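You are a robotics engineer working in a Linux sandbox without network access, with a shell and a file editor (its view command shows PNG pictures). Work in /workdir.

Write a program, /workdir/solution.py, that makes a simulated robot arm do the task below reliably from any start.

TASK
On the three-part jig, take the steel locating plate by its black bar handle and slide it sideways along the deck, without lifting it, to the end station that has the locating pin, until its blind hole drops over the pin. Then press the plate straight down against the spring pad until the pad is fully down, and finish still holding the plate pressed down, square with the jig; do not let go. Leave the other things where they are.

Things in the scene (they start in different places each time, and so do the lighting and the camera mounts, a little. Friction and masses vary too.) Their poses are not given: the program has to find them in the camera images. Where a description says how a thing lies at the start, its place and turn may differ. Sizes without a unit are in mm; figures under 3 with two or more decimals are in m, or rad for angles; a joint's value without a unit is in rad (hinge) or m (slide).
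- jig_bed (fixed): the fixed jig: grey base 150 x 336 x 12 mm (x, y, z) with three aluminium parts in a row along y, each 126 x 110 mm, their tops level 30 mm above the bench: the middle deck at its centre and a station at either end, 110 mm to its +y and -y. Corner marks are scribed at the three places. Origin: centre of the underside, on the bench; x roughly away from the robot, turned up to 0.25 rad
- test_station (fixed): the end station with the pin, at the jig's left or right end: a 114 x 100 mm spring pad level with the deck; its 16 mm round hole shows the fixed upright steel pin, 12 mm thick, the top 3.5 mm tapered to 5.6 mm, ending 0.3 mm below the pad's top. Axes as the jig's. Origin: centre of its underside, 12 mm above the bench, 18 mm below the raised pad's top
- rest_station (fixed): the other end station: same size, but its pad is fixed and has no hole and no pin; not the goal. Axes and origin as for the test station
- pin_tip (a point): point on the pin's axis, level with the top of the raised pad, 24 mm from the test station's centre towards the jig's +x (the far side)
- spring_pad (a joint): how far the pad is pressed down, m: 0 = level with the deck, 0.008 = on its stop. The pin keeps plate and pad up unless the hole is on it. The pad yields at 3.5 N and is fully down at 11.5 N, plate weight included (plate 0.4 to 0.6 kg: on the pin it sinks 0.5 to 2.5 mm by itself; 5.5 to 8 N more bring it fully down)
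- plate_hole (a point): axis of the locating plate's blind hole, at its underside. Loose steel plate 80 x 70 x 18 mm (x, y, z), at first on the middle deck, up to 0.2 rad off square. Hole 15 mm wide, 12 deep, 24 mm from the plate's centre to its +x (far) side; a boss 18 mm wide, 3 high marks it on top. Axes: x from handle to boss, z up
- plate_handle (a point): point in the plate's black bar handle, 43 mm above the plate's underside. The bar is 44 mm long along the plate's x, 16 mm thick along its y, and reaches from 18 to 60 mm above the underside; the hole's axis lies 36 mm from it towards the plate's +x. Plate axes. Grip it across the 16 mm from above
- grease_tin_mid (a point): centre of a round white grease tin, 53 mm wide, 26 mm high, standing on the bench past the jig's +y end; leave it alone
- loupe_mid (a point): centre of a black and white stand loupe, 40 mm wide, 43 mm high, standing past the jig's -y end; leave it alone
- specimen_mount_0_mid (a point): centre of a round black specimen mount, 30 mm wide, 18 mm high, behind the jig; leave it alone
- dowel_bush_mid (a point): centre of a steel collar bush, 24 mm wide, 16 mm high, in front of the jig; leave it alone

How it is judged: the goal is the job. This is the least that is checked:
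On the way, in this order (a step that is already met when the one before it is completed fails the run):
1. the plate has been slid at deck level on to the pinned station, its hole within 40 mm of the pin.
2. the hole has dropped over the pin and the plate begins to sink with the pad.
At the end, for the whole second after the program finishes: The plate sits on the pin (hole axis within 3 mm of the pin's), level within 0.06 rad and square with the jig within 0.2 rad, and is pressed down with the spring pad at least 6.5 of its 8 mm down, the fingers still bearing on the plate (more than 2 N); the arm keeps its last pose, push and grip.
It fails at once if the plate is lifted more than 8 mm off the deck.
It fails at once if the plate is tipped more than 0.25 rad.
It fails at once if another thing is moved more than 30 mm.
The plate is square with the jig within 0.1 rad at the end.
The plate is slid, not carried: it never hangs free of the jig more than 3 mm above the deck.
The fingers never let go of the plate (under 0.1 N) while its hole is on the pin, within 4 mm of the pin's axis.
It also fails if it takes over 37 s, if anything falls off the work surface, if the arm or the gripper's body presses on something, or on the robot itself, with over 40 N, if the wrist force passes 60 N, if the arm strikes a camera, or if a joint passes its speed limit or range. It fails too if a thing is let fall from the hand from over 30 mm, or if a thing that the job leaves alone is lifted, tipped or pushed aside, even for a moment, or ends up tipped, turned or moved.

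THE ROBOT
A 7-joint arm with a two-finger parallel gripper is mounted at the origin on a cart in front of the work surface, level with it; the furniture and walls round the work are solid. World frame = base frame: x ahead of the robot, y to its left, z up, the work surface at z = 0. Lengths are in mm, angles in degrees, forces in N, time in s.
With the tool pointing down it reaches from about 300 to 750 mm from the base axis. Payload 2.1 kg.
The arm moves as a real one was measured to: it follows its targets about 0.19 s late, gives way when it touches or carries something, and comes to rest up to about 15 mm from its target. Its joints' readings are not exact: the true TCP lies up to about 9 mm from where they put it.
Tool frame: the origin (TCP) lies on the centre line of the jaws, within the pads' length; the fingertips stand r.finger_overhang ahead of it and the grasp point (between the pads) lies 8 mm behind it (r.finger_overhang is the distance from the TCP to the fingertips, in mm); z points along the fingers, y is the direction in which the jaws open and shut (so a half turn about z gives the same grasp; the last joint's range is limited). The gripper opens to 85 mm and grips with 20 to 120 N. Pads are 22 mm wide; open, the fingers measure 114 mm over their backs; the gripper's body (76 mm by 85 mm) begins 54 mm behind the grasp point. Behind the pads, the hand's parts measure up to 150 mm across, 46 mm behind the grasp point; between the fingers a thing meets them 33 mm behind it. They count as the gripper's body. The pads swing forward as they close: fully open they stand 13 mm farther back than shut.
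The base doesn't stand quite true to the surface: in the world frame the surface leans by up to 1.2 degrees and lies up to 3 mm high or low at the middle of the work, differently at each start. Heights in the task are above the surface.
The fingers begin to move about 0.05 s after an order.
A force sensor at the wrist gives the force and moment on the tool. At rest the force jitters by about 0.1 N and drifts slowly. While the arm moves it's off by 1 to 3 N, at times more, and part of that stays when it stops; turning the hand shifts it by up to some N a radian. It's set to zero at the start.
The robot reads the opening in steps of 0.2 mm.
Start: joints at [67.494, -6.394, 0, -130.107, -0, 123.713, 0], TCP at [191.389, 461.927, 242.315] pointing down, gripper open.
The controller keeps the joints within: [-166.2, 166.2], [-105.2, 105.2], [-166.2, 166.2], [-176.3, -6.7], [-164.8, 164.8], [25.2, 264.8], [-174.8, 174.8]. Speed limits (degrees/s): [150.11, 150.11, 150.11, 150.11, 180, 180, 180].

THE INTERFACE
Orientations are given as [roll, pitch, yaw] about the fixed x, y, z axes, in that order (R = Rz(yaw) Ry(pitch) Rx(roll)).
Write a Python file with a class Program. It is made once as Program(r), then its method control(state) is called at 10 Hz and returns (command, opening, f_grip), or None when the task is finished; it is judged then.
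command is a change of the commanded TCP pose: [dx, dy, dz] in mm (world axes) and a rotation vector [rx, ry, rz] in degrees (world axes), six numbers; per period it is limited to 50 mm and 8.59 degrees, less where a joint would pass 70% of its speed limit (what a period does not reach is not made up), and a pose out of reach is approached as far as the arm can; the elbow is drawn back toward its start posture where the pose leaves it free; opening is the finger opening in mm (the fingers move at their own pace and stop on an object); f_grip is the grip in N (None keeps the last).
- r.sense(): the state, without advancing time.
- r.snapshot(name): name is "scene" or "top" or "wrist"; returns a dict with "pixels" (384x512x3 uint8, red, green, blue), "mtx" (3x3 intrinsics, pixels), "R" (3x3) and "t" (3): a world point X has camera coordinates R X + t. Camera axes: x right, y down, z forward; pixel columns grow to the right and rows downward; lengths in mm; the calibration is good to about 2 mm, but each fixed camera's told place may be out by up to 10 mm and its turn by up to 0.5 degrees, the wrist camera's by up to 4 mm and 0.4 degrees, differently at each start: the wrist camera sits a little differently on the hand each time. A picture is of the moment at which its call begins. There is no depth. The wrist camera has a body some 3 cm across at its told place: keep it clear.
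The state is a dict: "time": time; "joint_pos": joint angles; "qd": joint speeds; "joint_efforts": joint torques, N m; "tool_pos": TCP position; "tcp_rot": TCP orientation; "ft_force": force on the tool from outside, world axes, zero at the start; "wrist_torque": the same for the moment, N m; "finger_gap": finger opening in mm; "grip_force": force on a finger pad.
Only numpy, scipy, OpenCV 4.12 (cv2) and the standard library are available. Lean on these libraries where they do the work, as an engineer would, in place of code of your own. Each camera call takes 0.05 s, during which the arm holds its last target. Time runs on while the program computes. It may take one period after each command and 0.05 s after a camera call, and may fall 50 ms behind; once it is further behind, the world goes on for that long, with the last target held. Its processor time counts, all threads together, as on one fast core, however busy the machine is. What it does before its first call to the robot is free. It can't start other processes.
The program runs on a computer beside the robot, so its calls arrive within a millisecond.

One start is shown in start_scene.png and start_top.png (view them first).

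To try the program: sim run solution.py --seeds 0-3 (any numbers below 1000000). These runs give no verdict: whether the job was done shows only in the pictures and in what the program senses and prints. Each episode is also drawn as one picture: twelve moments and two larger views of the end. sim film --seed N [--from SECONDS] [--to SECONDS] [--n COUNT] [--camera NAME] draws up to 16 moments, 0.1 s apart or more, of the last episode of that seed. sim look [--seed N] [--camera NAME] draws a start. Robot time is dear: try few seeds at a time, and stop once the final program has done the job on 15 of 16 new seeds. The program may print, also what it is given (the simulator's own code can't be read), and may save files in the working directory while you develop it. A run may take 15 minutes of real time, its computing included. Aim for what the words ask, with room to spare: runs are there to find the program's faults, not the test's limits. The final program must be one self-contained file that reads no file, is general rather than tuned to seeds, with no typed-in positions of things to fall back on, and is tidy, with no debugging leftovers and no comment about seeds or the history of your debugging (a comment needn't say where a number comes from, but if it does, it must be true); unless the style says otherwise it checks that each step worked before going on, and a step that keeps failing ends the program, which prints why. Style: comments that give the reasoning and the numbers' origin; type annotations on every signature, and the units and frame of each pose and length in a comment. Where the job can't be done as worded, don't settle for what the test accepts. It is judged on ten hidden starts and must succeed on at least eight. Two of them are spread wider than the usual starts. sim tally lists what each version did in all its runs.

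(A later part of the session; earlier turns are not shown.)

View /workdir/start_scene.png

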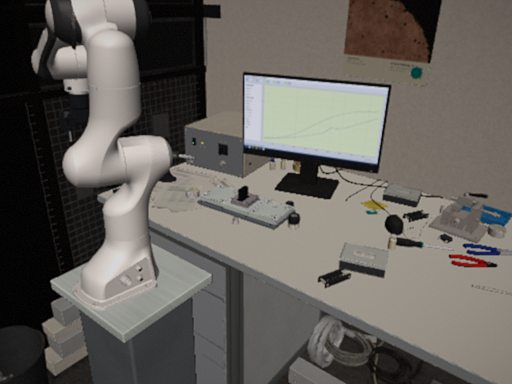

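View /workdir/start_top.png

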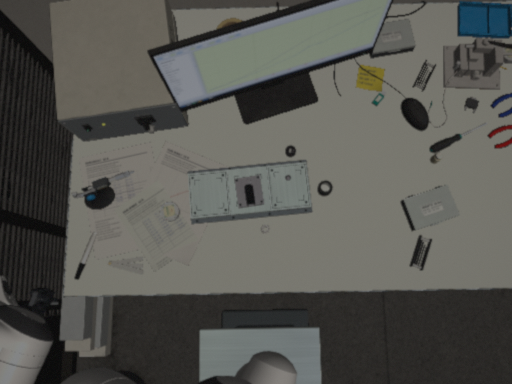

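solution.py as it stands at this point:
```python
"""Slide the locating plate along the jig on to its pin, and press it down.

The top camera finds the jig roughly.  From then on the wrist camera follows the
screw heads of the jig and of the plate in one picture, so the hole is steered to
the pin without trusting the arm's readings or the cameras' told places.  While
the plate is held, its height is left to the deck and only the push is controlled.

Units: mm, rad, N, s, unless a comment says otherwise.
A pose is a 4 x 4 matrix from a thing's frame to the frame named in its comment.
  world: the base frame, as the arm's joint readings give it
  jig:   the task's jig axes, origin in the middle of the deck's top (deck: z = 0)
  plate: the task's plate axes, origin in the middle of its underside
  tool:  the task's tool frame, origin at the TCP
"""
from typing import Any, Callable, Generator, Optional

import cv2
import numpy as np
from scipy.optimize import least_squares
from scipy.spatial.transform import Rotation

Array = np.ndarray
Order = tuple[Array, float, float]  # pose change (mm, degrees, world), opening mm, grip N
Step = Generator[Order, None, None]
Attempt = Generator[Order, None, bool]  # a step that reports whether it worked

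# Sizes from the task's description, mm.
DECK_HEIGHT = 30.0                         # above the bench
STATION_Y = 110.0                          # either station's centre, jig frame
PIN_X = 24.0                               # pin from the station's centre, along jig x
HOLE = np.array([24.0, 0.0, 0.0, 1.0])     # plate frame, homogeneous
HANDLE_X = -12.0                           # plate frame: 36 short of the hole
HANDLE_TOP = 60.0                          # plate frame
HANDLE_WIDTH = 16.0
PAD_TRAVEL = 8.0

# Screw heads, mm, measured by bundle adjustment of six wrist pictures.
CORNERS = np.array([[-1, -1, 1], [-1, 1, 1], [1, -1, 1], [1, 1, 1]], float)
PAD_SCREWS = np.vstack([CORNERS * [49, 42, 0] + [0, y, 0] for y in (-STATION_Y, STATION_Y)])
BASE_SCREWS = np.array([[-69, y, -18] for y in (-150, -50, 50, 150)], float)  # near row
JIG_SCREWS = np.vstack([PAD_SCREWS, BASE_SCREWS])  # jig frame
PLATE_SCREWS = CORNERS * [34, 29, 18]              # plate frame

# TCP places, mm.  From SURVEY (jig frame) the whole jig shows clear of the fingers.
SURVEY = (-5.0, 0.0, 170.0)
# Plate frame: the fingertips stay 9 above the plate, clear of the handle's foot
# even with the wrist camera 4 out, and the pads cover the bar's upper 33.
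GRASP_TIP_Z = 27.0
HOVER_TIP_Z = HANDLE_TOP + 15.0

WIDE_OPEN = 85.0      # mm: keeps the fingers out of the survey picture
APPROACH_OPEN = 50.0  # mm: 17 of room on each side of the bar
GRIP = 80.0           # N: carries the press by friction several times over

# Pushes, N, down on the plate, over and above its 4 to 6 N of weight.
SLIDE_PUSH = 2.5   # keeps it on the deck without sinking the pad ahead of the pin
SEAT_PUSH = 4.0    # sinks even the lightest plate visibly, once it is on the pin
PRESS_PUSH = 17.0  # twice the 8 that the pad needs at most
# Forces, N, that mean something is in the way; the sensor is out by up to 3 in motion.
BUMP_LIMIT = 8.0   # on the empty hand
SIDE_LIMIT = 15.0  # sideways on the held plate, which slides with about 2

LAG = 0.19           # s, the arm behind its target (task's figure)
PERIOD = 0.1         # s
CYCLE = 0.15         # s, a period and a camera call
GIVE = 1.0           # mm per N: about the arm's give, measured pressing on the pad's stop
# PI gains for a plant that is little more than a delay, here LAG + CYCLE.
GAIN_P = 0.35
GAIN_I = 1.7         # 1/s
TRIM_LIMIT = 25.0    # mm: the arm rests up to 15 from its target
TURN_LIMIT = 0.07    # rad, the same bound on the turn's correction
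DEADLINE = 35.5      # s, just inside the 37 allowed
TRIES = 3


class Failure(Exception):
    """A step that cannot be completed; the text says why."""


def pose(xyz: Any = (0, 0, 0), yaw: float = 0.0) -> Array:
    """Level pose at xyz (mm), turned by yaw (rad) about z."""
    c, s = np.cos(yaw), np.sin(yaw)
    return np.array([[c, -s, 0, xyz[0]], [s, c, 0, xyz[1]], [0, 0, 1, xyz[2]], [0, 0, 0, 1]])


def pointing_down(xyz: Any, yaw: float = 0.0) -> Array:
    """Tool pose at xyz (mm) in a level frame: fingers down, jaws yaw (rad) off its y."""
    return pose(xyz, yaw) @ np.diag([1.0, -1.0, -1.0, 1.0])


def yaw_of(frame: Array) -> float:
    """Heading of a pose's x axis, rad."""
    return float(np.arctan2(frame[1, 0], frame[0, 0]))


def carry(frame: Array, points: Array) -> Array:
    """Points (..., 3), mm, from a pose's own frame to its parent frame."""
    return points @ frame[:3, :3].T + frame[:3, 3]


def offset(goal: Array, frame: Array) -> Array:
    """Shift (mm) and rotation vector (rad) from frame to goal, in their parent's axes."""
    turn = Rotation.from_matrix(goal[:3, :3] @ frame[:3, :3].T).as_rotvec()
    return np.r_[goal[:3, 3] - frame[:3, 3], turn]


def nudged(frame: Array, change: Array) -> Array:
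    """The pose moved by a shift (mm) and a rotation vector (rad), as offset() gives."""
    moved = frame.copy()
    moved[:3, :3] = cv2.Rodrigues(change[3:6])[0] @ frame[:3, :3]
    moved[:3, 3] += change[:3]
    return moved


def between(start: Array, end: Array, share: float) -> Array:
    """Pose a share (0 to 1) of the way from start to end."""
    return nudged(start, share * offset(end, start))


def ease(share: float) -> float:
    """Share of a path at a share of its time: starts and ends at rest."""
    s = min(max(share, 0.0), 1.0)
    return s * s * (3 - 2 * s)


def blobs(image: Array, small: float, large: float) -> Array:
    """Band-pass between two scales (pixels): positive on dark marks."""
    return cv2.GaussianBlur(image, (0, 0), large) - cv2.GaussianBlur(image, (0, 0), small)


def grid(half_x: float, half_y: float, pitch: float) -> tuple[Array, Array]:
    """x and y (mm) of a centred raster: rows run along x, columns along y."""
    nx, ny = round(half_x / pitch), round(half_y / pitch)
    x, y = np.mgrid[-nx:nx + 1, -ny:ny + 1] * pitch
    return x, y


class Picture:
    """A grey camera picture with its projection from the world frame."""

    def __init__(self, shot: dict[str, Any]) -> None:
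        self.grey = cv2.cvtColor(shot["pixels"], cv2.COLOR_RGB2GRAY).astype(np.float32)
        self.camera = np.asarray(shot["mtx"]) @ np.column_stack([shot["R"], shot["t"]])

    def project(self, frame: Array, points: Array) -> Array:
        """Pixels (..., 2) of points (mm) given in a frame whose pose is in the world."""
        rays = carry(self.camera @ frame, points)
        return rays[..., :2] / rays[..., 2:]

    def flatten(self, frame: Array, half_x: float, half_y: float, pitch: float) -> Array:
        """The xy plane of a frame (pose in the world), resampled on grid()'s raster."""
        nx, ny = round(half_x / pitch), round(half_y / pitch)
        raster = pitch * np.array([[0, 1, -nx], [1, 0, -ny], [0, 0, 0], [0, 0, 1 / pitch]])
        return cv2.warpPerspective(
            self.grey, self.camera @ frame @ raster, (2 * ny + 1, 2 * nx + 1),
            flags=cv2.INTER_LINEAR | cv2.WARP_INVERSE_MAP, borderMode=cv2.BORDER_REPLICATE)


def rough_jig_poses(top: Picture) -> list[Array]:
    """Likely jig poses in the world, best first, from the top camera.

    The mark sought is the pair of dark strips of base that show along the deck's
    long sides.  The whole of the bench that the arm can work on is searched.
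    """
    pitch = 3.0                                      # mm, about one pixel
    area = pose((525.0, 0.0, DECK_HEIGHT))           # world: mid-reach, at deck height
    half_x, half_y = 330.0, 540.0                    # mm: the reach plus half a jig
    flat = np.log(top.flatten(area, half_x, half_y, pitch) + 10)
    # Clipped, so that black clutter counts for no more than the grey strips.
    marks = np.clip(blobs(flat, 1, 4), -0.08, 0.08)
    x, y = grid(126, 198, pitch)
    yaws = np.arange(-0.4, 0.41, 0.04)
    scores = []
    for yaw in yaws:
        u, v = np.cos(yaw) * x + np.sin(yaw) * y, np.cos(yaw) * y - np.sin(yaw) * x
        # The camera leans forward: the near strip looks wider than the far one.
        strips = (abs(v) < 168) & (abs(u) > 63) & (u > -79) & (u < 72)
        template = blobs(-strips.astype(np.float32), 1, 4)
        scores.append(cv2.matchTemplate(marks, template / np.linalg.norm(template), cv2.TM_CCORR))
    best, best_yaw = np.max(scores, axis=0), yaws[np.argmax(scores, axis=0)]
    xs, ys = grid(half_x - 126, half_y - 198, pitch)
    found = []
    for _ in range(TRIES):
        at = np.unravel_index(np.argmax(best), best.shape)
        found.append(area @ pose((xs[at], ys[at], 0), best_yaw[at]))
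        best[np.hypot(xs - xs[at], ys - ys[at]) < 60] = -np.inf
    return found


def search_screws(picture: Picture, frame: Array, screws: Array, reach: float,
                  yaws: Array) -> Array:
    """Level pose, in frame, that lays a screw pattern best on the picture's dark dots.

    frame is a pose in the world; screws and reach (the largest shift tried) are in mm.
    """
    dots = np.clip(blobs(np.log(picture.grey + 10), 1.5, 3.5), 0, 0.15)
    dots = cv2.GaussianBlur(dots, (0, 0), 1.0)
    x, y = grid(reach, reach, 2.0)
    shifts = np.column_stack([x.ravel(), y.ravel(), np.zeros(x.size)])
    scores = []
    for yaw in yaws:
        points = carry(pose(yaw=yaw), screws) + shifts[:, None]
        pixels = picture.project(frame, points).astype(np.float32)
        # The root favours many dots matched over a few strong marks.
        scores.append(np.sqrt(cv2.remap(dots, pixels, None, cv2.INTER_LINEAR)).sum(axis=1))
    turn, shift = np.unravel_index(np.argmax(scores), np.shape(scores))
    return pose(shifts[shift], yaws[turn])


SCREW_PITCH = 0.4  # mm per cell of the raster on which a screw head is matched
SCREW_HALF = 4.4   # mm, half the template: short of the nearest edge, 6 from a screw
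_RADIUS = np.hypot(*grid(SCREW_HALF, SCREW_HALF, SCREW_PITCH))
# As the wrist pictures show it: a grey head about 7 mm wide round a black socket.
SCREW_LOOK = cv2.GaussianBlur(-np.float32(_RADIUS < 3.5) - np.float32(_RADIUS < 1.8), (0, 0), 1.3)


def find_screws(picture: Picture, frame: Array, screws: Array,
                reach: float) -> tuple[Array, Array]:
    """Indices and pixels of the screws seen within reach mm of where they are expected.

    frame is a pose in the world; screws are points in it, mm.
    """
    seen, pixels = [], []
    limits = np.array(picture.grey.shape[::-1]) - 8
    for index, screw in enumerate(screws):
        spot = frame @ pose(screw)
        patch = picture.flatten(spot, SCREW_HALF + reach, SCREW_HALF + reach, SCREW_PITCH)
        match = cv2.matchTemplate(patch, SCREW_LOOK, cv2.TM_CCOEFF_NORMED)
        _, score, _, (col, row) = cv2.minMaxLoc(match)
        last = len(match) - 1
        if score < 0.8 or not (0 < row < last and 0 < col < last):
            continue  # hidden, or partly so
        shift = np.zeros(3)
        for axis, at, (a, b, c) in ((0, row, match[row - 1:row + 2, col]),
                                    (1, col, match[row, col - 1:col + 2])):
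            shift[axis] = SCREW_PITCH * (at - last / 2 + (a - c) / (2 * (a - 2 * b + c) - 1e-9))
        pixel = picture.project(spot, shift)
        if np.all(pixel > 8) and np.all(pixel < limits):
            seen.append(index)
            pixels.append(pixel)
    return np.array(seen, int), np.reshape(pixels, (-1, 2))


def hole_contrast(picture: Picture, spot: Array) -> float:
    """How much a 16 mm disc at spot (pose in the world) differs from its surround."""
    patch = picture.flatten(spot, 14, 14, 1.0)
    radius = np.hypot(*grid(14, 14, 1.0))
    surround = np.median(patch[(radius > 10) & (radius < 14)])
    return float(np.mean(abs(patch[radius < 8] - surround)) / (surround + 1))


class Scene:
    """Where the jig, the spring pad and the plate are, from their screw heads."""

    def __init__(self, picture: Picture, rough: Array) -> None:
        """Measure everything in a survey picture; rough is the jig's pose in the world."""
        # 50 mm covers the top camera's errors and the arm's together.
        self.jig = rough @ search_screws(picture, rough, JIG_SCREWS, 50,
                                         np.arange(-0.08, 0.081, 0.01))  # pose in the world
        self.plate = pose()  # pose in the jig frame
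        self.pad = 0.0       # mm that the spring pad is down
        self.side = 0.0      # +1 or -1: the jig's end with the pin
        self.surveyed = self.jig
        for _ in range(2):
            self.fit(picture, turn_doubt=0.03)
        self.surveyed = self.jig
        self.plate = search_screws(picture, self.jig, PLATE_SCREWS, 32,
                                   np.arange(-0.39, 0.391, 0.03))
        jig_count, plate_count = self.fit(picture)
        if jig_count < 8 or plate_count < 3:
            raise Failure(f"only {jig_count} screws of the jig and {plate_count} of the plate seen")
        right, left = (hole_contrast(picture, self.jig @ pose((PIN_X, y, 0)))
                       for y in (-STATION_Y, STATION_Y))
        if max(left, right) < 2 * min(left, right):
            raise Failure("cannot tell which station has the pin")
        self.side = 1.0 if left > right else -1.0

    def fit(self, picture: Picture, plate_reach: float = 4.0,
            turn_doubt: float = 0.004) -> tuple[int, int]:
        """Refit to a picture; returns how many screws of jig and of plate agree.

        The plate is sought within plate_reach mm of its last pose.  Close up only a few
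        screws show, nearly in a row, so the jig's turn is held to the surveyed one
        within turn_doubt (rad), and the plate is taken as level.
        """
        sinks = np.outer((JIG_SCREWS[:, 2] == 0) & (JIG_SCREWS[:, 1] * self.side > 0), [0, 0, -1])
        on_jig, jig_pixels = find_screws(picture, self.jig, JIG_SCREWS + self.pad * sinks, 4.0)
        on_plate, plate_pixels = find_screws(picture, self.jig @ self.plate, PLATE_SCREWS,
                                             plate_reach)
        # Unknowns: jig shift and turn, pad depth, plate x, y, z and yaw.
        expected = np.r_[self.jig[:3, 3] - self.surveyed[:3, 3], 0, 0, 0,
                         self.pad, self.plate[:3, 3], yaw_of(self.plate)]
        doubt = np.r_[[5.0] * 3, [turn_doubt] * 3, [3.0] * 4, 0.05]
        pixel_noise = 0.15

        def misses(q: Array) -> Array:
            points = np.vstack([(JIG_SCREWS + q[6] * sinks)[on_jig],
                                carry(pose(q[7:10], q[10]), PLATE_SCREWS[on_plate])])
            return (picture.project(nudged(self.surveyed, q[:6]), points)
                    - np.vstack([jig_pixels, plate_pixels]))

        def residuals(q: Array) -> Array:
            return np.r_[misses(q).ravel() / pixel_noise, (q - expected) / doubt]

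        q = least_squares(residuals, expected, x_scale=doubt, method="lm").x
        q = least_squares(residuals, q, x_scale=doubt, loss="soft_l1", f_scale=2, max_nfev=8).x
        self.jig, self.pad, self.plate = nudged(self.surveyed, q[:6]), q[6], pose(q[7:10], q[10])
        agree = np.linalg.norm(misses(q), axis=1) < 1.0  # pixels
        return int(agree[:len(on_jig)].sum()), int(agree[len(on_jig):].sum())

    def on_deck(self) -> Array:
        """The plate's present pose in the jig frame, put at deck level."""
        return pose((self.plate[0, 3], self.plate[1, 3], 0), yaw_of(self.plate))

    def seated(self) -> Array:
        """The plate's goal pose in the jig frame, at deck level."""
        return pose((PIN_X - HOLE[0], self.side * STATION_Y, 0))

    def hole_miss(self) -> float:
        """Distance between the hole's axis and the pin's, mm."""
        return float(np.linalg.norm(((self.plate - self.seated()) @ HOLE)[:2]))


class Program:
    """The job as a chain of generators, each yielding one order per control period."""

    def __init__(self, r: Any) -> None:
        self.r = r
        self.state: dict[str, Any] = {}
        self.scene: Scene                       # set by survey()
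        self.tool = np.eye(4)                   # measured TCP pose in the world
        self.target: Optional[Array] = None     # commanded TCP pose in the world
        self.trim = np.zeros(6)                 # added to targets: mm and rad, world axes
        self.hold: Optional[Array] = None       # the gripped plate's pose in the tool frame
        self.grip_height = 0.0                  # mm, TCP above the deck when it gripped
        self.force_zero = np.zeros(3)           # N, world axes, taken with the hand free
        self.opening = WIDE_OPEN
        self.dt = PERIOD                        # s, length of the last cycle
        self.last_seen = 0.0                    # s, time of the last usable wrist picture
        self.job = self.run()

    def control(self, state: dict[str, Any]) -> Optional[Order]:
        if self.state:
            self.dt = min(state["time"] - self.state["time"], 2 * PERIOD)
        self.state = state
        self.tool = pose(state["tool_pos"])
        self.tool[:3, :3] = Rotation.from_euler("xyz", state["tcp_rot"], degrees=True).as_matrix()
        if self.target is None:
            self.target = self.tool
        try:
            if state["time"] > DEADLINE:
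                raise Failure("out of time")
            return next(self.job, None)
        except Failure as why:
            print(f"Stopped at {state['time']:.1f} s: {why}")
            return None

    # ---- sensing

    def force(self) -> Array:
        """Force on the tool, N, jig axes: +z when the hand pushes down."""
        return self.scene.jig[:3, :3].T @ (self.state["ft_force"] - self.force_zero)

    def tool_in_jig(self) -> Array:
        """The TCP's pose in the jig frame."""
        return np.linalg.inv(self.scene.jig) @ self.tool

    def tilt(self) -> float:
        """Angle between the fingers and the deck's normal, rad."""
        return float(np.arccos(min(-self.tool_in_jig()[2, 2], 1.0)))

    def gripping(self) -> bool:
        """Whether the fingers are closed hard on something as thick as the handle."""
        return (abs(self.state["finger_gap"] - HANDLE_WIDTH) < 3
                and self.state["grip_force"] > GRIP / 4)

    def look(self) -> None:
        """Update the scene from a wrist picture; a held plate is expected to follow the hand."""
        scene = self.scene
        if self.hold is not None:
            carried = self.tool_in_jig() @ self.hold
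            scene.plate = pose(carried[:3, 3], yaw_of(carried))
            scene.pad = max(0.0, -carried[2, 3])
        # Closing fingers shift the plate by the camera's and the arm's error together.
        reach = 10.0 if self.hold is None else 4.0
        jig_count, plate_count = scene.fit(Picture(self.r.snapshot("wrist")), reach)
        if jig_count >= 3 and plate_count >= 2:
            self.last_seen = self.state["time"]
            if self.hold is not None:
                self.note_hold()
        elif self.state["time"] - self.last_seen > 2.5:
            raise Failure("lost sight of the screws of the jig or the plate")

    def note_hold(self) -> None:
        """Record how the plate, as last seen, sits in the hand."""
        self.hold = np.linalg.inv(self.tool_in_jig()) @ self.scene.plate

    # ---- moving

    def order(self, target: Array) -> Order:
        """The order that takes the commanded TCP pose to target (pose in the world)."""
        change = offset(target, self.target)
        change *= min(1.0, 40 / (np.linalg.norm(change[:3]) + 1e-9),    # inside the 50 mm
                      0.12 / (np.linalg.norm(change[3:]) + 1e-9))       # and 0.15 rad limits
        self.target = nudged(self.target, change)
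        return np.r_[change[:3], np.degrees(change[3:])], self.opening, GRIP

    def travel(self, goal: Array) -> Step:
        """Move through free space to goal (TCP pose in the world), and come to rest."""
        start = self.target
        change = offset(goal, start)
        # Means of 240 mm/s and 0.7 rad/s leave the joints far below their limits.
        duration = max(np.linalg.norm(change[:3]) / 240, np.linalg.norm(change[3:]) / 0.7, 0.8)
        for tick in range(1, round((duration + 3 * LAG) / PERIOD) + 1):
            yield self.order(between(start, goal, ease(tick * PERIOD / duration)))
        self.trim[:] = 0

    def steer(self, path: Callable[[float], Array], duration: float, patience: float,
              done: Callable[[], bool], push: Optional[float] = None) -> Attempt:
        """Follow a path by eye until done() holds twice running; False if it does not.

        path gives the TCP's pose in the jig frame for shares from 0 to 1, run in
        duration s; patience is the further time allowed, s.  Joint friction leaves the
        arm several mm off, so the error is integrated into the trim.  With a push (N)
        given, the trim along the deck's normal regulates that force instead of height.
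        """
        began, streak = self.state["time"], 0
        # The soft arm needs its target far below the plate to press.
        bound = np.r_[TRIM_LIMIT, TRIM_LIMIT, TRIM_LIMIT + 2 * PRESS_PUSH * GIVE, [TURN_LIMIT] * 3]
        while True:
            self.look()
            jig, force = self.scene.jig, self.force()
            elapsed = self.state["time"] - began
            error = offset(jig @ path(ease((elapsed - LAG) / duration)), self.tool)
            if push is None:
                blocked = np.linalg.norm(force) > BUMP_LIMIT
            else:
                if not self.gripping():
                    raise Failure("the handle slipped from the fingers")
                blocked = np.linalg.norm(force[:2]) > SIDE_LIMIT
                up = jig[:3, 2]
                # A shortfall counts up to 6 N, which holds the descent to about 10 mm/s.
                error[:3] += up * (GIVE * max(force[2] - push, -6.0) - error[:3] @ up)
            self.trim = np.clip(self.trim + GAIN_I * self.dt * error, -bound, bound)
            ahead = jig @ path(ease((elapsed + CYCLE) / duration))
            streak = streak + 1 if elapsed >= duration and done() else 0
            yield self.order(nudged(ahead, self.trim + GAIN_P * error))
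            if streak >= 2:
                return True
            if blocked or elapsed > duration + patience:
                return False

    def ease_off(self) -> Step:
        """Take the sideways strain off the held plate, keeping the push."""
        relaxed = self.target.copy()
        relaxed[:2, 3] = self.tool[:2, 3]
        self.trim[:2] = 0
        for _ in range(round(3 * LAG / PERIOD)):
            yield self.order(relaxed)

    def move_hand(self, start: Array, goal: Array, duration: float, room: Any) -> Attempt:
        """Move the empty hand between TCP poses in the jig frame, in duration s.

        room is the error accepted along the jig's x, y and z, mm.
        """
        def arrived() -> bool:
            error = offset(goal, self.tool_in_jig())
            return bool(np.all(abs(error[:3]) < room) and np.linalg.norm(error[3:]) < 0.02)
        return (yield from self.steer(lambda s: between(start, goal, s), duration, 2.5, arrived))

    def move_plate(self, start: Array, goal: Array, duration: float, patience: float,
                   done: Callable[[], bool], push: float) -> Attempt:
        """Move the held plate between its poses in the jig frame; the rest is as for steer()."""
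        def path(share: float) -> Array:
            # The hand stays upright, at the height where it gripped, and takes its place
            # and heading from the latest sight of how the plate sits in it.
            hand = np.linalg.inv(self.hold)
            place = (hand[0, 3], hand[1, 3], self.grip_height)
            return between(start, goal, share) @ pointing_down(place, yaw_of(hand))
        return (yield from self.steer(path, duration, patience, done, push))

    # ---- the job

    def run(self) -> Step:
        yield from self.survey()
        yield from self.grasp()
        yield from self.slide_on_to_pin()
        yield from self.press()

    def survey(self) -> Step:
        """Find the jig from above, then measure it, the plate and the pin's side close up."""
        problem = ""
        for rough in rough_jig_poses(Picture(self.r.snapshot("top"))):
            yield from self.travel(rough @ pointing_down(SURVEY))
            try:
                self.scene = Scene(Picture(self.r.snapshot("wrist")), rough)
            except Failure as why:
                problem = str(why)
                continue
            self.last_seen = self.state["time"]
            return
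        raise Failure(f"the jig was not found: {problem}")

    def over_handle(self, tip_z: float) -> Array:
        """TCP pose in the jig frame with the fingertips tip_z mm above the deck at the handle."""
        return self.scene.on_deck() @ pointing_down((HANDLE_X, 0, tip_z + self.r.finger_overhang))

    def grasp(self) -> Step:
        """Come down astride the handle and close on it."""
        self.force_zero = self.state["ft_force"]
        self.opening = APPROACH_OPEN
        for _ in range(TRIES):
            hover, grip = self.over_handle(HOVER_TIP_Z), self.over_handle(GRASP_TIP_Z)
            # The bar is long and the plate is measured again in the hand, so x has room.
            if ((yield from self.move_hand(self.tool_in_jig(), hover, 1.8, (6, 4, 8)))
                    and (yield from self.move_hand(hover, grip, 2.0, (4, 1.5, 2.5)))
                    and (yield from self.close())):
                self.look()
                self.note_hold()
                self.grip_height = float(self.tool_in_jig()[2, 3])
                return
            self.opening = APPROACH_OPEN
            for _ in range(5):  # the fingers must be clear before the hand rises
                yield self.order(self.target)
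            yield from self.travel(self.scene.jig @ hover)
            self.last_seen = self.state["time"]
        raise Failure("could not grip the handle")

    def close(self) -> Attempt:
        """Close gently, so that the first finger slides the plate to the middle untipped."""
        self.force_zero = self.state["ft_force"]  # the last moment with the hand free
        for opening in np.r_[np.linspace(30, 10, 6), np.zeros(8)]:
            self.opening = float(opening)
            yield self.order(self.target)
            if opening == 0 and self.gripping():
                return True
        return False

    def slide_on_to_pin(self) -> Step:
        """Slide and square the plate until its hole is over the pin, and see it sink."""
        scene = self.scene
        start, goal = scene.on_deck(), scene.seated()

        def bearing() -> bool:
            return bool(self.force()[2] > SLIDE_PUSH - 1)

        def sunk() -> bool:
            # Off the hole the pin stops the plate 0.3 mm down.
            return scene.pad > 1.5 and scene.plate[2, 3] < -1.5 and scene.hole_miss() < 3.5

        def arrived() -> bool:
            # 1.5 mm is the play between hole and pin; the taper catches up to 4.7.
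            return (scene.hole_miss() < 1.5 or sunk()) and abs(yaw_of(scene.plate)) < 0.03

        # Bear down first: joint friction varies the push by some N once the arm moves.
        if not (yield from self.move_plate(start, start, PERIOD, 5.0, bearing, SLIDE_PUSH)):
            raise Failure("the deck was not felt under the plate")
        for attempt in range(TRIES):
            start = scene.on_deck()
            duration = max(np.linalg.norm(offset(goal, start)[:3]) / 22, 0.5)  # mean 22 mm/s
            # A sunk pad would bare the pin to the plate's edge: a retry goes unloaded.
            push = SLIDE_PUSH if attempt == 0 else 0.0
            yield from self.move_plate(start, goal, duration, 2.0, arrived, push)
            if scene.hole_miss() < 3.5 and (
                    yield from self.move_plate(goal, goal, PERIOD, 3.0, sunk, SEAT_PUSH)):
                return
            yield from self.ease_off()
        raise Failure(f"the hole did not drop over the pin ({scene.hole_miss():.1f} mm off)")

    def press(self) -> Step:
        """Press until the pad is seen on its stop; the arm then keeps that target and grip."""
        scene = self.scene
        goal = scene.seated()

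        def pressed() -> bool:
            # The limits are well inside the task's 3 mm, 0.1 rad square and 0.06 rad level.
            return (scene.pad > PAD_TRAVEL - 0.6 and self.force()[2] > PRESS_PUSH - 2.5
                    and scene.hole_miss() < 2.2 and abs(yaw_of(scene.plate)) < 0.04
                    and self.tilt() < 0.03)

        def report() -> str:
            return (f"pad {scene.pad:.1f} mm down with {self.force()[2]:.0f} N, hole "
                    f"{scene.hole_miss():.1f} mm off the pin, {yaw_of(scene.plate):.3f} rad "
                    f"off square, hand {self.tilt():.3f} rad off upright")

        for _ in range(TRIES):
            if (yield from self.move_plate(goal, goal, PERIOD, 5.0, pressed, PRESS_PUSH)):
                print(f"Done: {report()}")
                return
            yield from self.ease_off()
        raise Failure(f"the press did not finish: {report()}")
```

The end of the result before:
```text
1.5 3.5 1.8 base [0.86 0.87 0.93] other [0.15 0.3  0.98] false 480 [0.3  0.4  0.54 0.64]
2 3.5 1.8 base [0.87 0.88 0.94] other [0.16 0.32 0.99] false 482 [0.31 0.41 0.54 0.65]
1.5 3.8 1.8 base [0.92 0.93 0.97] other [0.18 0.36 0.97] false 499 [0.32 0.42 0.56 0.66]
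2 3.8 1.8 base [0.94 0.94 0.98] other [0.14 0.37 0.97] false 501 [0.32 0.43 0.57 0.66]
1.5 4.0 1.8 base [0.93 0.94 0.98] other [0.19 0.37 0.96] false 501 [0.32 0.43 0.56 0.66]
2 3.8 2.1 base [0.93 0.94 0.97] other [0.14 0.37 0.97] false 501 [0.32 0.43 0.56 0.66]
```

```bash
cd /workdir; python3 - <<'E'
s=open('solution.py').read()
def rep(a,b):
    global s
    assert s.count(a)==1,a
    s=s.replace(a,b)
a=s.index("SCREW_PITCH = 0.4");b=s.index("def find_screws")
s=s[:a]+'''def screw_look() -> Array:
    """A screw as the wrist pictures show it: a dark head 7.6 mm wide, its socket darker."""
    radius = np.hypot(*grid(SCREW_HALF, SCREW_HALF, SCREW_PITCH))
    return cv2.GaussianBlur(np.float32(-2.0 * (radius < 3.8) - (radius < 1.8)), (0, 0), 1.3)


'''+s[b:]
rep("""# TCP places, mm.""","""SCREW_PITCH = 0.4  # mm per cell of the raster on which a screw head is matched
SCREW_HALF = 4.4   # mm, half the template: short of the nearest edge, 6 from a screw
SCREW_MATCH = 0.8  # correlation: plainly seen heads score over 0.9, other marks under 0.7

# TCP places, mm.""")
rep("    seen, pixels = [], []\n","    seen, pixels, template = [], [], screw_look()\n")
rep("patch, SCREW_LOOK,","patch, template,")
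rep("score < 0.8 or","score < SCREW_MATCH or")
rep("        shift = np.zeros(3)\n","        shift = np.zeros(3)  # mm, from a parabola through the peak along each axis\n")
rep("""        self.force_zero = np.zeros(3) ""","""        self.lift = 0.0                         # mm, highest the held plate was seen off the deck
        self.force_zero = np.zeros(3) """)
rep("""@ self.scene.plate

    # ---- moving""","""@ self.scene.plate
        self.lift = max(self.lift, self.scene.plate[2, 3])

    # ---- moving""")
rep('''"""Record how the plate, as last seen, sits in the hand."""''','''"""Record how the plate, as last seen, sits in the hand and on the deck."""''')
rep('''f"off square, hand {self.tilt():.3f} rad off upright")''','''f"off square, hand {self.tilt():.3f} rad off upright, "
                    f"plate at most {self.lift:.1f} mm off the deck")''')
rep("""    def control(self, state: dict[str, Any]) -> Optional[Order]:
""","""    def control(self, state: dict[str, Any]) -> Optional[Order]:
        \"\"\"Take in the state and give the job's next order; None once it is over.\"\"\"
""")
rep("""    def run(self) -> Step:
""","""    def run(self) -> Step:
        \"\"\"The whole job; each step checks its result and raises Failure if it cannot.\"\"\"
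""")
rep("""        self.surveyed = self.jig
        for _ in range(2):
""","""        self.surveyed = self.jig  # pose in the world that later fits are held near
        for _ in range(2):
""")
rep("        pixel_noise = 0.15\n","        pixel_noise = 0.15  # pixels, three times what the bundle adjustment left\n")
rep("        q = least_squares(residuals, expected,","        # A plain fit gets close; the robust one then sheds any mismatched screw.\n        q = least_squares(residuals, expected,")
open('solution.py','w').write(s)
E
cat solution.py; awk 'length>100' solution.py; sed -i 's/SCREW_LOOK/screw_look()/' dev/marg.py; python3 dev/marg.py | grep -v survey
```

```text
"""Slide the locating plate along the jig on to its pin, and press it down.

The top camera finds the jig roughly.  From then on the wrist camera follows the
screw heads of the jig and of the plate in one picture, so the hole is steered to
the pin without trusting the arm's readings or the cameras' told places.  While
the plate is held, its height is left to the deck and only the push is controlled.

Units: mm, rad, N, s, unless a comment says otherwise.
A pose is a 4 x 4 matrix from a thing's frame to the frame named in its comment.
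  world: the base frame, as the arm's joint readings give it
  jig:   the task's jig axes, origin in the middle of the deck's top (deck: z = 0)
  plate: the task's plate axes, origin in the middle of its underside
  tool:  the task's tool frame, origin at the TCP
"""
from typing import Any, Callable, Generator, Optional

import cv2
import numpy as np
from scipy.optimize import least_squares
from scipy.spatial.transform import Rotation

Array = np.ndarray
Order = tuple[Array, float, float]  # pose change (mm, degrees, world), opening mm, grip N
Step = Generator[Order, None, None]
Attempt = Generator[Order, None, bool]  # a step that reports whether it worked

# Sizes from the task's description, mm.
DECK_HEIGHT = 30.0                         # above the bench
STATION_Y = 110.0                          # either station's centre, jig frame
PIN_X = 24.0                               # pin from the station's centre, along jig x
HOLE = np.array([24.0, 0.0, 0.0, 1.0])     # plate frame, homogeneous
HANDLE_X = -12.0                           # plate frame: 36 short of the hole
HANDLE_TOP = 60.0                          # plate frame
HANDLE_WIDTH = 16.0
PAD_TRAVEL = 8.0

# Screw heads, mm, measured by bundle adjustment of six wrist pictures.
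CORNERS = np.array([[-1, -1, 1], [-1, 1, 1], [1, -1, 1], [1, 1, 1]], float)
PAD_SCREWS = np.vstack([CORNERS * [49, 42, 0] + [0, y, 0] for y in (-STATION_Y, STATION_Y)])
BASE_SCREWS = np.array([[-69, y, -18] for y in (-150, -50, 50, 150)], float)  # near row
JIG_SCREWS = np.vstack([PAD_SCREWS, BASE_SCREWS])  # jig frame
PLATE_SCREWS = CORNERS * [34, 29, 18]              # plate frame

SCREW_PITCH = 0.4  # mm per cell of the raster on which a screw head is matched
SCREW_HALF = 4.4   # mm, half the template: short of the nearest edge, 6 from a screw
SCREW_MATCH = 0.8  # correlation: plainly seen heads score over 0.9, other marks under 0.7

# TCP places, mm.  From SURVEY (jig frame) the whole jig shows clear of the fingers.
SURVEY = (-5.0, 0.0, 170.0)
# Plate frame: the fingertips stay 9 above the plate, clear of the handle's foot
# even with the wrist camera 4 out, and the pads cover the bar's upper 33.
GRASP_TIP_Z = 27.0
HOVER_TIP_Z = HANDLE_TOP + 15.0

WIDE_OPEN = 85.0      # mm: keeps the fingers out of the survey picture
APPROACH_OPEN = 50.0  # mm: 17 of room on each side of the bar
GRIP = 80.0           # N: carries the press by friction several times over

# Pushes, N, down on the plate, over and above its 4 to 6 N of weight.
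SLIDE_PUSH = 2.5   # keeps it on the deck without sinking the pad ahead of the pin
SEAT_PUSH = 4.0    # sinks even the lightest plate visibly, once it is on the pin
PRESS_PUSH = 17.0  # twice the 8 that the pad needs at most
# Forces, N, that mean something is in the way; the sensor is out by up to 3 in motion.
BUMP_LIMIT = 8.0   # on the empty hand
SIDE_LIMIT = 15.0  # sideways on the held plate, which slides with about 2

LAG = 0.19           # s, the arm behind its target (task's figure)
PERIOD = 0.1         # s
CYCLE = 0.15         # s, a period and a camera call
GIVE = 1.0           # mm per N: about the arm's give, measured pressing on the pad's stop
# PI gains for a plant that is little more than a delay, here LAG + CYCLE.
GAIN_P = 0.35
GAIN_I = 1.7         # 1/s
TRIM_LIMIT = 25.0    # mm: the arm rests up to 15 from its target
TURN_LIMIT = 0.07    # rad, the same bound on the turn's correction
DEADLINE = 35.5      # s, just inside the 37 allowed
TRIES = 3


class Failure(Exception):
    """A step that cannot be completed; the text says why."""


def pose(xyz: Any = (0, 0, 0), yaw: float = 0.0) -> Array:
    """Level pose at xyz (mm), turned by yaw (rad) about z."""
    c, s = np.cos(yaw), np.sin(yaw)
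    return np.array([[c, -s, 0, xyz[0]], [s, c, 0, xyz[1]], [0, 0, 1, xyz[2]], [0, 0, 0, 1]])


def pointing_down(xyz: Any, yaw: float = 0.0) -> Array:
    """Tool pose at xyz (mm) in a level frame: fingers down, jaws yaw (rad) off its y."""
    return pose(xyz, yaw) @ np.diag([1.0, -1.0, -1.0, 1.0])


def yaw_of(frame: Array) -> float:
    """Heading of a pose's x axis, rad."""
    return float(np.arctan2(frame[1, 0], frame[0, 0]))


def carry(frame: Array, points: Array) -> Array:
    """Points (..., 3), mm, from a pose's own frame to its parent frame."""
    return points @ frame[:3, :3].T + frame[:3, 3]


def offset(goal: Array, frame: Array) -> Array:
    """Shift (mm) and rotation vector (rad) from frame to goal, in their parent's axes."""
    turn = Rotation.from_matrix(goal[:3, :3] @ frame[:3, :3].T).as_rotvec()
    return np.r_[goal[:3, 3] - frame[:3, 3], turn]


def nudged(frame: Array, change: Array) -> Array:
    """The pose moved by a shift (mm) and a rotation vector (rad), as offset() gives."""
    moved = frame.copy()
    moved[:3, :3] = cv2.Rodrigues(change[3:6])[0] @ frame[:3, :3]
    moved[:3, 3] += change[:3]
    return moved


def between(start: Array, end: Array, share: float) -> Array:
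    """Pose a share (0 to 1) of the way from start to end."""
    return nudged(start, share * offset(end, start))


def ease(share: float) -> float:
    """Share of a path at a share of its time: starts and ends at rest."""
    s = min(max(share, 0.0), 1.0)
    return s * s * (3 - 2 * s)


def blobs(image: Array, small: float, large: float) -> Array:
    """Band-pass between two scales (pixels): positive on dark marks."""
    return cv2.GaussianBlur(image, (0, 0), large) - cv2.GaussianBlur(image, (0, 0), small)


def grid(half_x: float, half_y: float, pitch: float) -> tuple[Array, Array]:
    """x and y (mm) of a centred raster: rows run along x, columns along y."""
    nx, ny = round(half_x / pitch), round(half_y / pitch)
    x, y = np.mgrid[-nx:nx + 1, -ny:ny + 1] * pitch
    return x, y


class Picture:
    """A grey camera picture with its projection from the world frame."""

    def __init__(self, shot: dict[str, Any]) -> None:
        self.grey = cv2.cvtColor(shot["pixels"], cv2.COLOR_RGB2GRAY).astype(np.float32)
        self.camera = np.asarray(shot["mtx"]) @ np.column_stack([shot["R"], shot["t"]])

    def project(self, frame: Array, points: Array) -> Array:
        """Pixels (..., 2) of points (mm) given in a frame whose pose is in the world."""
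        rays = carry(self.camera @ frame, points)
        return rays[..., :2] / rays[..., 2:]

    def flatten(self, frame: Array, half_x: float, half_y: float, pitch: float) -> Array:
        """The xy plane of a frame (pose in the world), resampled on grid()'s raster."""
        nx, ny = round(half_x / pitch), round(half_y / pitch)
        raster = pitch * np.array([[0, 1, -nx], [1, 0, -ny], [0, 0, 0], [0, 0, 1 / pitch]])
        return cv2.warpPerspective(
            self.grey, self.camera @ frame @ raster, (2 * ny + 1, 2 * nx + 1),
            flags=cv2.INTER_LINEAR | cv2.WARP_INVERSE_MAP, borderMode=cv2.BORDER_REPLICATE)


def rough_jig_poses(top: Picture) -> list[Array]:
    """Likely jig poses in the world, best first, from the top camera.

    The mark sought is the pair of dark strips of base that show along the deck's
    long sides.  The whole of the bench that the arm can work on is searched.
    """
    pitch = 3.0                                      # mm, about one pixel
    area = pose((525.0, 0.0, DECK_HEIGHT))           # world: mid-reach, at deck height
    half_x, half_y = 330.0, 540.0                    # mm: the reach plus half a jig
    flat = np.log(top.flatten(area, half_x, half_y, pitch) + 10)
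    # Clipped, so that black clutter counts for no more than the grey strips.
    marks = np.clip(blobs(flat, 1, 4), -0.08, 0.08)
    x, y = grid(126, 198, pitch)
    yaws = np.arange(-0.4, 0.41, 0.04)
    scores = []
    for yaw in yaws:
        u, v = np.cos(yaw) * x + np.sin(yaw) * y, np.cos(yaw) * y - np.sin(yaw) * x
        # The camera leans forward: the near strip looks wider than the far one.
        strips = (abs(v) < 168) & (abs(u) > 63) & (u > -79) & (u < 72)
        template = blobs(-strips.astype(np.float32), 1, 4)
        scores.append(cv2.matchTemplate(marks, template / np.linalg.norm(template), cv2.TM_CCORR))
    best, best_yaw = np.max(scores, axis=0), yaws[np.argmax(scores, axis=0)]
    xs, ys = grid(half_x - 126, half_y - 198, pitch)
    found = []
    for _ in range(TRIES):
        at = np.unravel_index(np.argmax(best), best.shape)
        found.append(area @ pose((xs[at], ys[at], 0), best_yaw[at]))
        best[np.hypot(xs - xs[at], ys - ys[at]) < 60] = -np.inf
    return found


def search_screws(picture: Picture, frame: Array, screws: Array, reach: float,
                  yaws: Array) -> Array:
    """Level pose, in frame, that lays a screw pattern best on the picture's dark dots.

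    frame is a pose in the world; screws and reach (the largest shift tried) are in mm.
    """
    dots = np.clip(blobs(np.log(picture.grey + 10), 1.5, 3.5), 0, 0.15)
    dots = cv2.GaussianBlur(dots, (0, 0), 1.0)
    x, y = grid(reach, reach, 2.0)
    shifts = np.column_stack([x.ravel(), y.ravel(), np.zeros(x.size)])
    scores = []
    for yaw in yaws:
        points = carry(pose(yaw=yaw), screws) + shifts[:, None]
        pixels = picture.project(frame, points).astype(np.float32)
        # The root favours many dots matched over a few strong marks.
        scores.append(np.sqrt(cv2.remap(dots, pixels, None, cv2.INTER_LINEAR)).sum(axis=1))
    turn, shift = np.unravel_index(np.argmax(scores), np.shape(scores))
    return pose(shifts[shift], yaws[turn])


def screw_look() -> Array:
    """A screw as the wrist pictures show it: a dark head 7.6 mm wide, its socket darker."""
    radius = np.hypot(*grid(SCREW_HALF, SCREW_HALF, SCREW_PITCH))
    return cv2.GaussianBlur(np.float32(-2.0 * (radius < 3.8) - (radius < 1.8)), (0, 0), 1.3)


def find_screws(picture: Picture, frame: Array, screws: Array,
                reach: float) -> tuple[Array, Array]:
    """Indices and pixels of the screws seen within reach mm of where they are expected.

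    frame is a pose in the world; screws are points in it, mm.
    """
    seen, pixels, template = [], [], screw_look()
    limits = np.array(picture.grey.shape[::-1]) - 8
    for index, screw in enumerate(screws):
        spot = frame @ pose(screw)
        patch = picture.flatten(spot, SCREW_HALF + reach, SCREW_HALF + reach, SCREW_PITCH)
        match = cv2.matchTemplate(patch, template, cv2.TM_CCOEFF_NORMED)
        _, score, _, (col, row) = cv2.minMaxLoc(match)
        last = len(match) - 1
        if score < SCREW_MATCH or not (0 < row < last and 0 < col < last):
            continue  # hidden, or partly so
        shift = np.zeros(3)  # mm, from a parabola through the peak along each axis
        for axis, at, (a, b, c) in ((0, row, match[row - 1:row + 2, col]),
                                    (1, col, match[row, col - 1:col + 2])):
            shift[axis] = SCREW_PITCH * (at - last / 2 + (a - c) / (2 * (a - 2 * b + c) - 1e-9))
        pixel = picture.project(spot, shift)
        if np.all(pixel > 8) and np.all(pixel < limits):
            seen.append(index)
            pixels.append(pixel)
    return np.array(seen, int), np.reshape(pixels, (-1, 2))


def hole_contrast(picture: Picture, spot: Array) -> float:
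    """How much a 16 mm disc at spot (pose in the world) differs from its surround."""
    patch = picture.flatten(spot, 14, 14, 1.0)
    radius = np.hypot(*grid(14, 14, 1.0))
    surround = np.median(patch[(radius > 10) & (radius < 14)])
    return float(np.mean(abs(patch[radius < 8] - surround)) / (surround + 1))


class Scene:
    """Where the jig, the spring pad and the plate are, from their screw heads."""

    def __init__(self, picture: Picture, rough: Array) -> None:
        """Measure everything in a survey picture; rough is the jig's pose in the world."""
        # 50 mm covers the top camera's errors and the arm's together.
        self.jig = rough @ search_screws(picture, rough, JIG_SCREWS, 50,
                                         np.arange(-0.08, 0.081, 0.01))  # pose in the world
        self.plate = pose()  # pose in the jig frame
        self.pad = 0.0       # mm that the spring pad is down
        self.side = 0.0      # +1 or -1: the jig's end with the pin
        self.surveyed = self.jig  # pose in the world that later fits are held near
        for _ in range(2):
            self.fit(picture, turn_doubt=0.03)
        self.surveyed = self.jig
        self.plate = search_screws(picture, self.jig, PLATE_SCREWS, 32,
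                                   np.arange(-0.39, 0.391, 0.03))
        jig_count, plate_count = self.fit(picture)
        if jig_count < 8 or plate_count < 3:
            raise Failure(f"only {jig_count} screws of the jig and {plate_count} of the plate seen")
        right, left = (hole_contrast(picture, self.jig @ pose((PIN_X, y, 0)))
                       for y in (-STATION_Y, STATION_Y))
        if max(left, right) < 2 * min(left, right):
            raise Failure("cannot tell which station has the pin")
        self.side = 1.0 if left > right else -1.0

    def fit(self, picture: Picture, plate_reach: float = 4.0,
            turn_doubt: float = 0.004) -> tuple[int, int]:
        """Refit to a picture; returns how many screws of jig and of plate agree.

        The plate is sought within plate_reach mm of its last pose.  Close up only a few
        screws show, nearly in a row, so the jig's turn is held to the surveyed one
        within turn_doubt (rad), and the plate is taken as level.
        """
        sinks = np.outer((JIG_SCREWS[:, 2] == 0) & (JIG_SCREWS[:, 1] * self.side > 0), [0, 0, -1])
        on_jig, jig_pixels = find_screws(picture, self.jig, JIG_SCREWS + self.pad * sinks, 4.0)
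        on_plate, plate_pixels = find_screws(picture, self.jig @ self.plate, PLATE_SCREWS,
                                             plate_reach)
        # Unknowns: jig shift and turn, pad depth, plate x, y, z and yaw.
        expected = np.r_[self.jig[:3, 3] - self.surveyed[:3, 3], 0, 0, 0,
                         self.pad, self.plate[:3, 3], yaw_of(self.plate)]
        doubt = np.r_[[5.0] * 3, [turn_doubt] * 3, [3.0] * 4, 0.05]
        pixel_noise = 0.15  # pixels, three times what the bundle adjustment left

        def misses(q: Array) -> Array:
            points = np.vstack([(JIG_SCREWS + q[6] * sinks)[on_jig],
                                carry(pose(q[7:10], q[10]), PLATE_SCREWS[on_plate])])
            return (picture.project(nudged(self.surveyed, q[:6]), points)
                    - np.vstack([jig_pixels, plate_pixels]))
< truncated lines 304-312 >
...norm(misses(q), axis=1) < 1.0  # pixels
        return int(agree[:len(on_jig)].sum()), int(agree[len(on_jig):].sum())

    def on_deck(self) -> Array:
        """The plate's present pose in the jig frame, put at deck level."""
        return pose((self.plate[0, 3], self.plate[1, 3], 0), yaw_of(self.plate))

    def seated(self) -> Array:
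        """The plate's goal pose in the jig frame, at deck level."""
        return pose((PIN_X - HOLE[0], self.side * STATION_Y, 0))

    def hole_miss(self) -> float:
        """Distance between the hole's axis and the pin's, mm."""
        return float(np.linalg.norm(((self.plate - self.seated()) @ HOLE)[:2]))


class Program:
    """The job as a chain of generators, each yielding one order per control period."""

    def __init__(self, r: Any) -> None:
        self.r = r
        self.state: dict[str, Any] = {}
        self.scene: Scene                       # set by survey()
        self.tool = np.eye(4)                   # measured TCP pose in the world
        self.target: Optional[Array] = None     # commanded TCP pose in the world
        self.trim = np.zeros(6)                 # added to targets: mm and rad, world axes
        self.hold: Optional[Array] = None       # the gripped plate's pose in the tool frame
        self.grip_height = 0.0                  # mm, TCP above the deck when it gripped
        self.lift = 0.0                         # mm, highest the held plate was seen off the deck
        self.force_zero = np.zeros(3)           # N, world axes, taken with the hand free
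        self.opening = WIDE_OPEN
        self.dt = PERIOD                        # s, length of the last cycle
        self.last_seen = 0.0                    # s, time of the last usable wrist picture
        self.job = self.run()

    def control(self, state: dict[str, Any]) -> Optional[Order]:
        """Take in the state and give the job's next order; None once it is over."""
        if self.state:
            self.dt = min(state["time"] - self.state["time"], 2 * PERIOD)
        self.state = state
        self.tool = pose(state["tool_pos"])
        self.tool[:3, :3] = Rotation.from_euler("xyz", state["tcp_rot"], degrees=True).as_matrix()
        if self.target is None:
            self.target = self.tool
        try:
            if state["time"] > DEADLINE:
                raise Failure("out of time")
            return next(self.job, None)
        except Failure as why:
            print(f"Stopped at {state['time']:.1f} s: {why}")
            return None

    # ---- sensing

    def force(self) -> Array:
        """Force on the tool, N, jig axes: +z when the hand pushes down."""
        return self.scene.jig[:3, :3].T @ (self.state["ft_force"] - self.force_zero)

    def tool_in_jig(self) -> Array:
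        """The TCP's pose in the jig frame."""
        return np.linalg.inv(self.scene.jig) @ self.tool

    def tilt(self) -> float:
        """Angle between the fingers and the deck's normal, rad."""
        return float(np.arccos(min(-self.tool_in_jig()[2, 2], 1.0)))

    def gripping(self) -> bool:
        """Whether the fingers are closed hard on something as thick as the handle."""
        return (abs(self.state["finger_gap"] - HANDLE_WIDTH) < 3
                and self.state["grip_force"] > GRIP / 4)

    def look(self) -> None:
        """Update the scene from a wrist picture; a held plate is expected to follow the hand."""
        scene = self.scene
        if self.hold is not None:
            carried = self.tool_in_jig() @ self.hold
            scene.plate = pose(carried[:3, 3], yaw_of(carried))
            scene.pad = max(0.0, -carried[2, 3])
        # Closing fingers shift the plate by the camera's and the arm's error together.
        reach = 10.0 if self.hold is None else 4.0
        jig_count, plate_count = scene.fit(Picture(self.r.snapshot("wrist")), reach)
        if jig_count >= 3 and plate_count >= 2:
            self.last_seen = self.state["time"]
            if self.hold is not None:
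                self.note_hold()
        elif self.state["time"] - self.last_seen > 2.5:
            raise Failure("lost sight of the screws of the jig or the plate")

    def note_hold(self) -> None:
        """Record how the plate, as last seen, sits in the hand and on the deck."""
        self.hold = np.linalg.inv(self.tool_in_jig()) @ self.scene.plate
        self.lift = max(self.lift, self.scene.plate[2, 3])

    # ---- moving

    def order(self, target: Array) -> Order:
        """The order that takes the commanded TCP pose to target (pose in the world)."""
        change = offset(target, self.target)
        change *= min(1.0, 40 / (np.linalg.norm(change[:3]) + 1e-9),    # inside the 50 mm
                      0.12 / (np.linalg.norm(change[3:]) + 1e-9))       # and 0.15 rad limits
        self.target = nudged(self.target, change)
        return np.r_[change[:3], np.degrees(change[3:])], self.opening, GRIP

    def travel(self, goal: Array) -> Step:
        """Move through free space to goal (TCP pose in the world), and come to rest."""
        start = self.target
        change = offset(goal, start)
        # Means of 240 mm/s and 0.7 rad/s leave the joints far below their limits.
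        duration = max(np.linalg.norm(change[:3]) / 240, np.linalg.norm(change[3:]) / 0.7, 0.8)
        for tick in range(1, round((duration + 3 * LAG) / PERIOD) + 1):
            yield self.order(between(start, goal, ease(tick * PERIOD / duration)))
        self.trim[:] = 0

    def steer(self, path: Callable[[float], Array], duration: float, patience: float,
              done: Callable[[], bool], push: Optional[float] = None) -> Attempt:
        """Follow a path by eye until done() holds twice running; False if it does not.

        path gives the TCP's pose in the jig frame for shares from 0 to 1, run in
        duration s; patience is the further time allowed, s.  Joint friction leaves the
        arm several mm off, so the error is integrated into the trim.  With a push (N)
        given, the trim along the deck's normal regulates that force instead of height.
        """
        began, streak = self.state["time"], 0
        # The soft arm needs its target far below the plate to press.
        bound = np.r_[TRIM_LIMIT, TRIM_LIMIT, TRIM_LIMIT + 2 * PRESS_PUSH * GIVE, [TURN_LIMIT] * 3]
        while True:
            self.look()
            jig, force = self.scene.jig, self.force()
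            elapsed = self.state["time"] - began
            error = offset(jig @ path(ease((elapsed - LAG) / duration)), self.tool)
            if push is None:
                blocked = np.linalg.norm(force) > BUMP_LIMIT
            else:
                if not self.gripping():
                    raise Failure("the handle slipped from the fingers")
                blocked = np.linalg.norm(force[:2]) > SIDE_LIMIT
                up = jig[:3, 2]
                # A shortfall counts up to 6 N, which holds the descent to about 10 mm/s.
                error[:3] += up * (GIVE * max(force[2] - push, -6.0) - error[:3] @ up)
            self.trim = np.clip(self.trim + GAIN_I * self.dt * error, -bound, bound)
            ahead = jig @ path(ease((elapsed + CYCLE) / duration))
            streak = streak + 1 if elapsed >= duration and done() else 0
            yield self.order(nudged(ahead, self.trim + GAIN_P * error))
            if streak >= 2:
                return True
            if blocked or elapsed > duration + patience:
                return False

    def ease_off(self) -> Step:
        """Take the sideways strain off the held plate, keeping the push."""
        relaxed = self.target.copy()
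        relaxed[:2, 3] = self.tool[:2, 3]
        self.trim[:2] = 0
        for _ in range(round(3 * LAG / PERIOD)):
            yield self.order(relaxed)

    def move_hand(self, start: Array, goal: Array, duration: float, room: Any) -> Attempt:
        """Move the empty hand between TCP poses in the jig frame, in duration s.

        room is the error accepted along the jig's x, y and z, mm.
        """
        def arrived() -> bool:
            error = offset(goal, self.tool_in_jig())
            return bool(np.all(abs(error[:3]) < room) and np.linalg.norm(error[3:]) < 0.02)
        return (yield from self.steer(lambda s: between(start, goal, s), duration, 2.5, arrived))

    def move_plate(self, start: Array, goal: Array, duration: float, patience: float,
                   done: Callable[[], bool], push: float) -> Attempt:
        """Move the held plate between its poses in the jig frame; the rest is as for steer()."""
        def path(share: float) -> Array:
            # The hand stays upright, at the height where it gripped, and takes its place
            # and heading from the latest sight of how the plate sits in it.
            hand = np.linalg.inv(self.hold)
            place = (hand[0, 3], hand[1, 3], self.grip_height)
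            return between(start, goal, share) @ pointing_down(place, yaw_of(hand))
        return (yield from self.steer(path, duration, patience, done, push))

    # ---- the job

    def run(self) -> Step:
        """The whole job; each step checks its result and raises Failure if it cannot."""
        yield from self.survey()
        yield from self.grasp()
        yield from self.slide_on_to_pin()
        yield from self.press()

    def survey(self) -> Step:
        """Find the jig from above, then measure it, the plate and the pin's side close up."""
        problem = ""
        for rough in rough_jig_poses(Picture(self.r.snapshot("top"))):
            yield from self.travel(rough @ pointing_down(SURVEY))
            try:
                self.scene = Scene(Picture(self.r.snapshot("wrist")), rough)
            except Failure as why:
                problem = str(why)
                continue
            self.last_seen = self.state["time"]
            return
        raise Failure(f"the jig was not found: {problem}")

    def over_handle(self, tip_z: float) -> Array:
        """TCP pose in the jig frame with the fingertips tip_z mm above the deck at the handle."""
        return self.scene.on_deck() @ pointing_down((HANDLE_X, 0, tip_z + self.r.finger_overhang))

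    def grasp(self) -> Step:
        """Come down astride the handle and close on it."""
        self.force_zero = self.state["ft_force"]
        self.opening = APPROACH_OPEN
        for _ in range(TRIES):
            hover, grip = self.over_handle(HOVER_TIP_Z), self.over_handle(GRASP_TIP_Z)
            # The bar is long and the plate is measured again in the hand, so x has room.
            if ((yield from self.move_hand(self.tool_in_jig(), hover, 1.8, (6, 4, 8)))
                    and (yield from self.move_hand(hover, grip, 2.0, (4, 1.5, 2.5)))
                    and (yield from self.close())):
                self.look()
                self.note_hold()
                self.grip_height = float(self.tool_in_jig()[2, 3])
                return
            self.opening = APPROACH_OPEN
            for _ in range(5):  # the fingers must be clear before the hand rises
                yield self.order(self.target)
            yield from self.travel(self.scene.jig @ hover)
            self.last_seen = self.state["time"]
        raise Failure("could not grip the handle")

    def close(self) -> Attempt:
        """Close gently, so that the first finger slides the plate to the middle untipped."""
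        self.force_zero = self.state["ft_force"]  # the last moment with the hand free
        for opening in np.r_[np.linspace(30, 10, 6), np.zeros(8)]:
            self.opening = float(opening)
            yield self.order(self.target)
            if opening == 0 and self.gripping():
                return True
        return False

    def slide_on_to_pin(self) -> Step:
        """Slide and square the plate until its hole is over the pin, and see it sink."""
        scene = self.scene
        start, goal = scene.on_deck(), scene.seated()

        def bearing() -> bool:
            return bool(self.force()[2] > SLIDE_PUSH - 1)

        def sunk() -> bool:
            # Off the hole the pin stops the plate 0.3 mm down.
            return scene.pad > 1.5 and scene.plate[2, 3] < -1.5 and scene.hole_miss() < 3.5

        def arrived() -> bool:
            # 1.5 mm is the play between hole and pin; the taper catches up to 4.7.
            return (scene.hole_miss() < 1.5 or sunk()) and abs(yaw_of(scene.plate)) < 0.03

        # Bear down first: joint friction varies the push by some N once the arm moves.
        if not (yield from self.move_plate(start, start, PERIOD, 5.0, bearing, SLIDE_PUSH)):
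            raise Failure("the deck was not felt under the plate")
        for attempt in range(TRIES):
            start = scene.on_deck()
            duration = max(np.linalg.norm(offset(goal, start)[:3]) / 22, 0.5)  # mean 22 mm/s
            # A sunk pad would bare the pin to the plate's edge: a retry goes unloaded.
            push = SLIDE_PUSH if attempt == 0 else 0.0
            yield from self.move_plate(start, goal, duration, 2.0, arrived, push)
            if scene.hole_miss() < 3.5 and (
                    yield from self.move_plate(goal, goal, PERIOD, 3.0, sunk, SEAT_PUSH)):
                return
            yield from self.ease_off()
        raise Failure(f"the hole did not drop over the pin ({scene.hole_miss():.1f} mm off)")

    def press(self) -> Step:
        """Press until the pad is seen on its stop; the arm then keeps that target and grip."""
        scene = self.scene
        goal = scene.seated()

        def pressed() -> bool:
            # The limits are well inside the task's 3 mm, 0.1 rad square and 0.06 rad level.
            return (scene.pad > PAD_TRAVEL - 0.6 and self.force()[2] > PRESS_PUSH - 2.5
                    and scene.hole_miss() < 2.2 and abs(yaw_of(scene.plate)) < 0.04
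                    and self.tilt() < 0.03)

        def report() -> str:
            return (f"pad {scene.pad:.1f} mm down with {self.force()[2]:.0f} N, hole "
                    f"{scene.hole_miss():.1f} mm off the pin, {yaw_of(scene.plate):.3f} rad "
                    f"off square, hand {self.tilt():.3f} rad off upright, "
                    f"plate at most {self.lift:.1f} mm off the deck")

        for _ in range(TRIES):
            if (yield from self.move_plate(goal, goal, PERIOD, 5.0, pressed, PRESS_PUSH)):
                print(f"Done: {report()}")
                return
            yield from self.ease_off()
        raise Failure(f"the press did not finish: {report()}")
   end [0.98 0.98 0.97 0.97 0.97 0.97]
    [(10, 4), (10, 4), (10, 4), (7, 4), (10, 4)]
   end [0.98 0.98 0.96 0.96 0.97 0.97]
    [(5, 4), (5, 4), (5, 4), (5, 4), (5, 4)]
   end [0.97 0.97 0.96 0.96 0.97 0.97]
    [(4, 4), (4, 4), (4, 4), (4, 4), (4, 4)]
   end [0.98 0.98 0.96 0.96 0.97 0.97]
    [(21, 4), (21, 4), (16, 4), (21, 4), (21, 4)]
   end [0.97 0.97 0.96 0.96 0.96 0.97]
    [(6, 4), (6, 4), (6, 4), (6, 4), (6, 4)]
```

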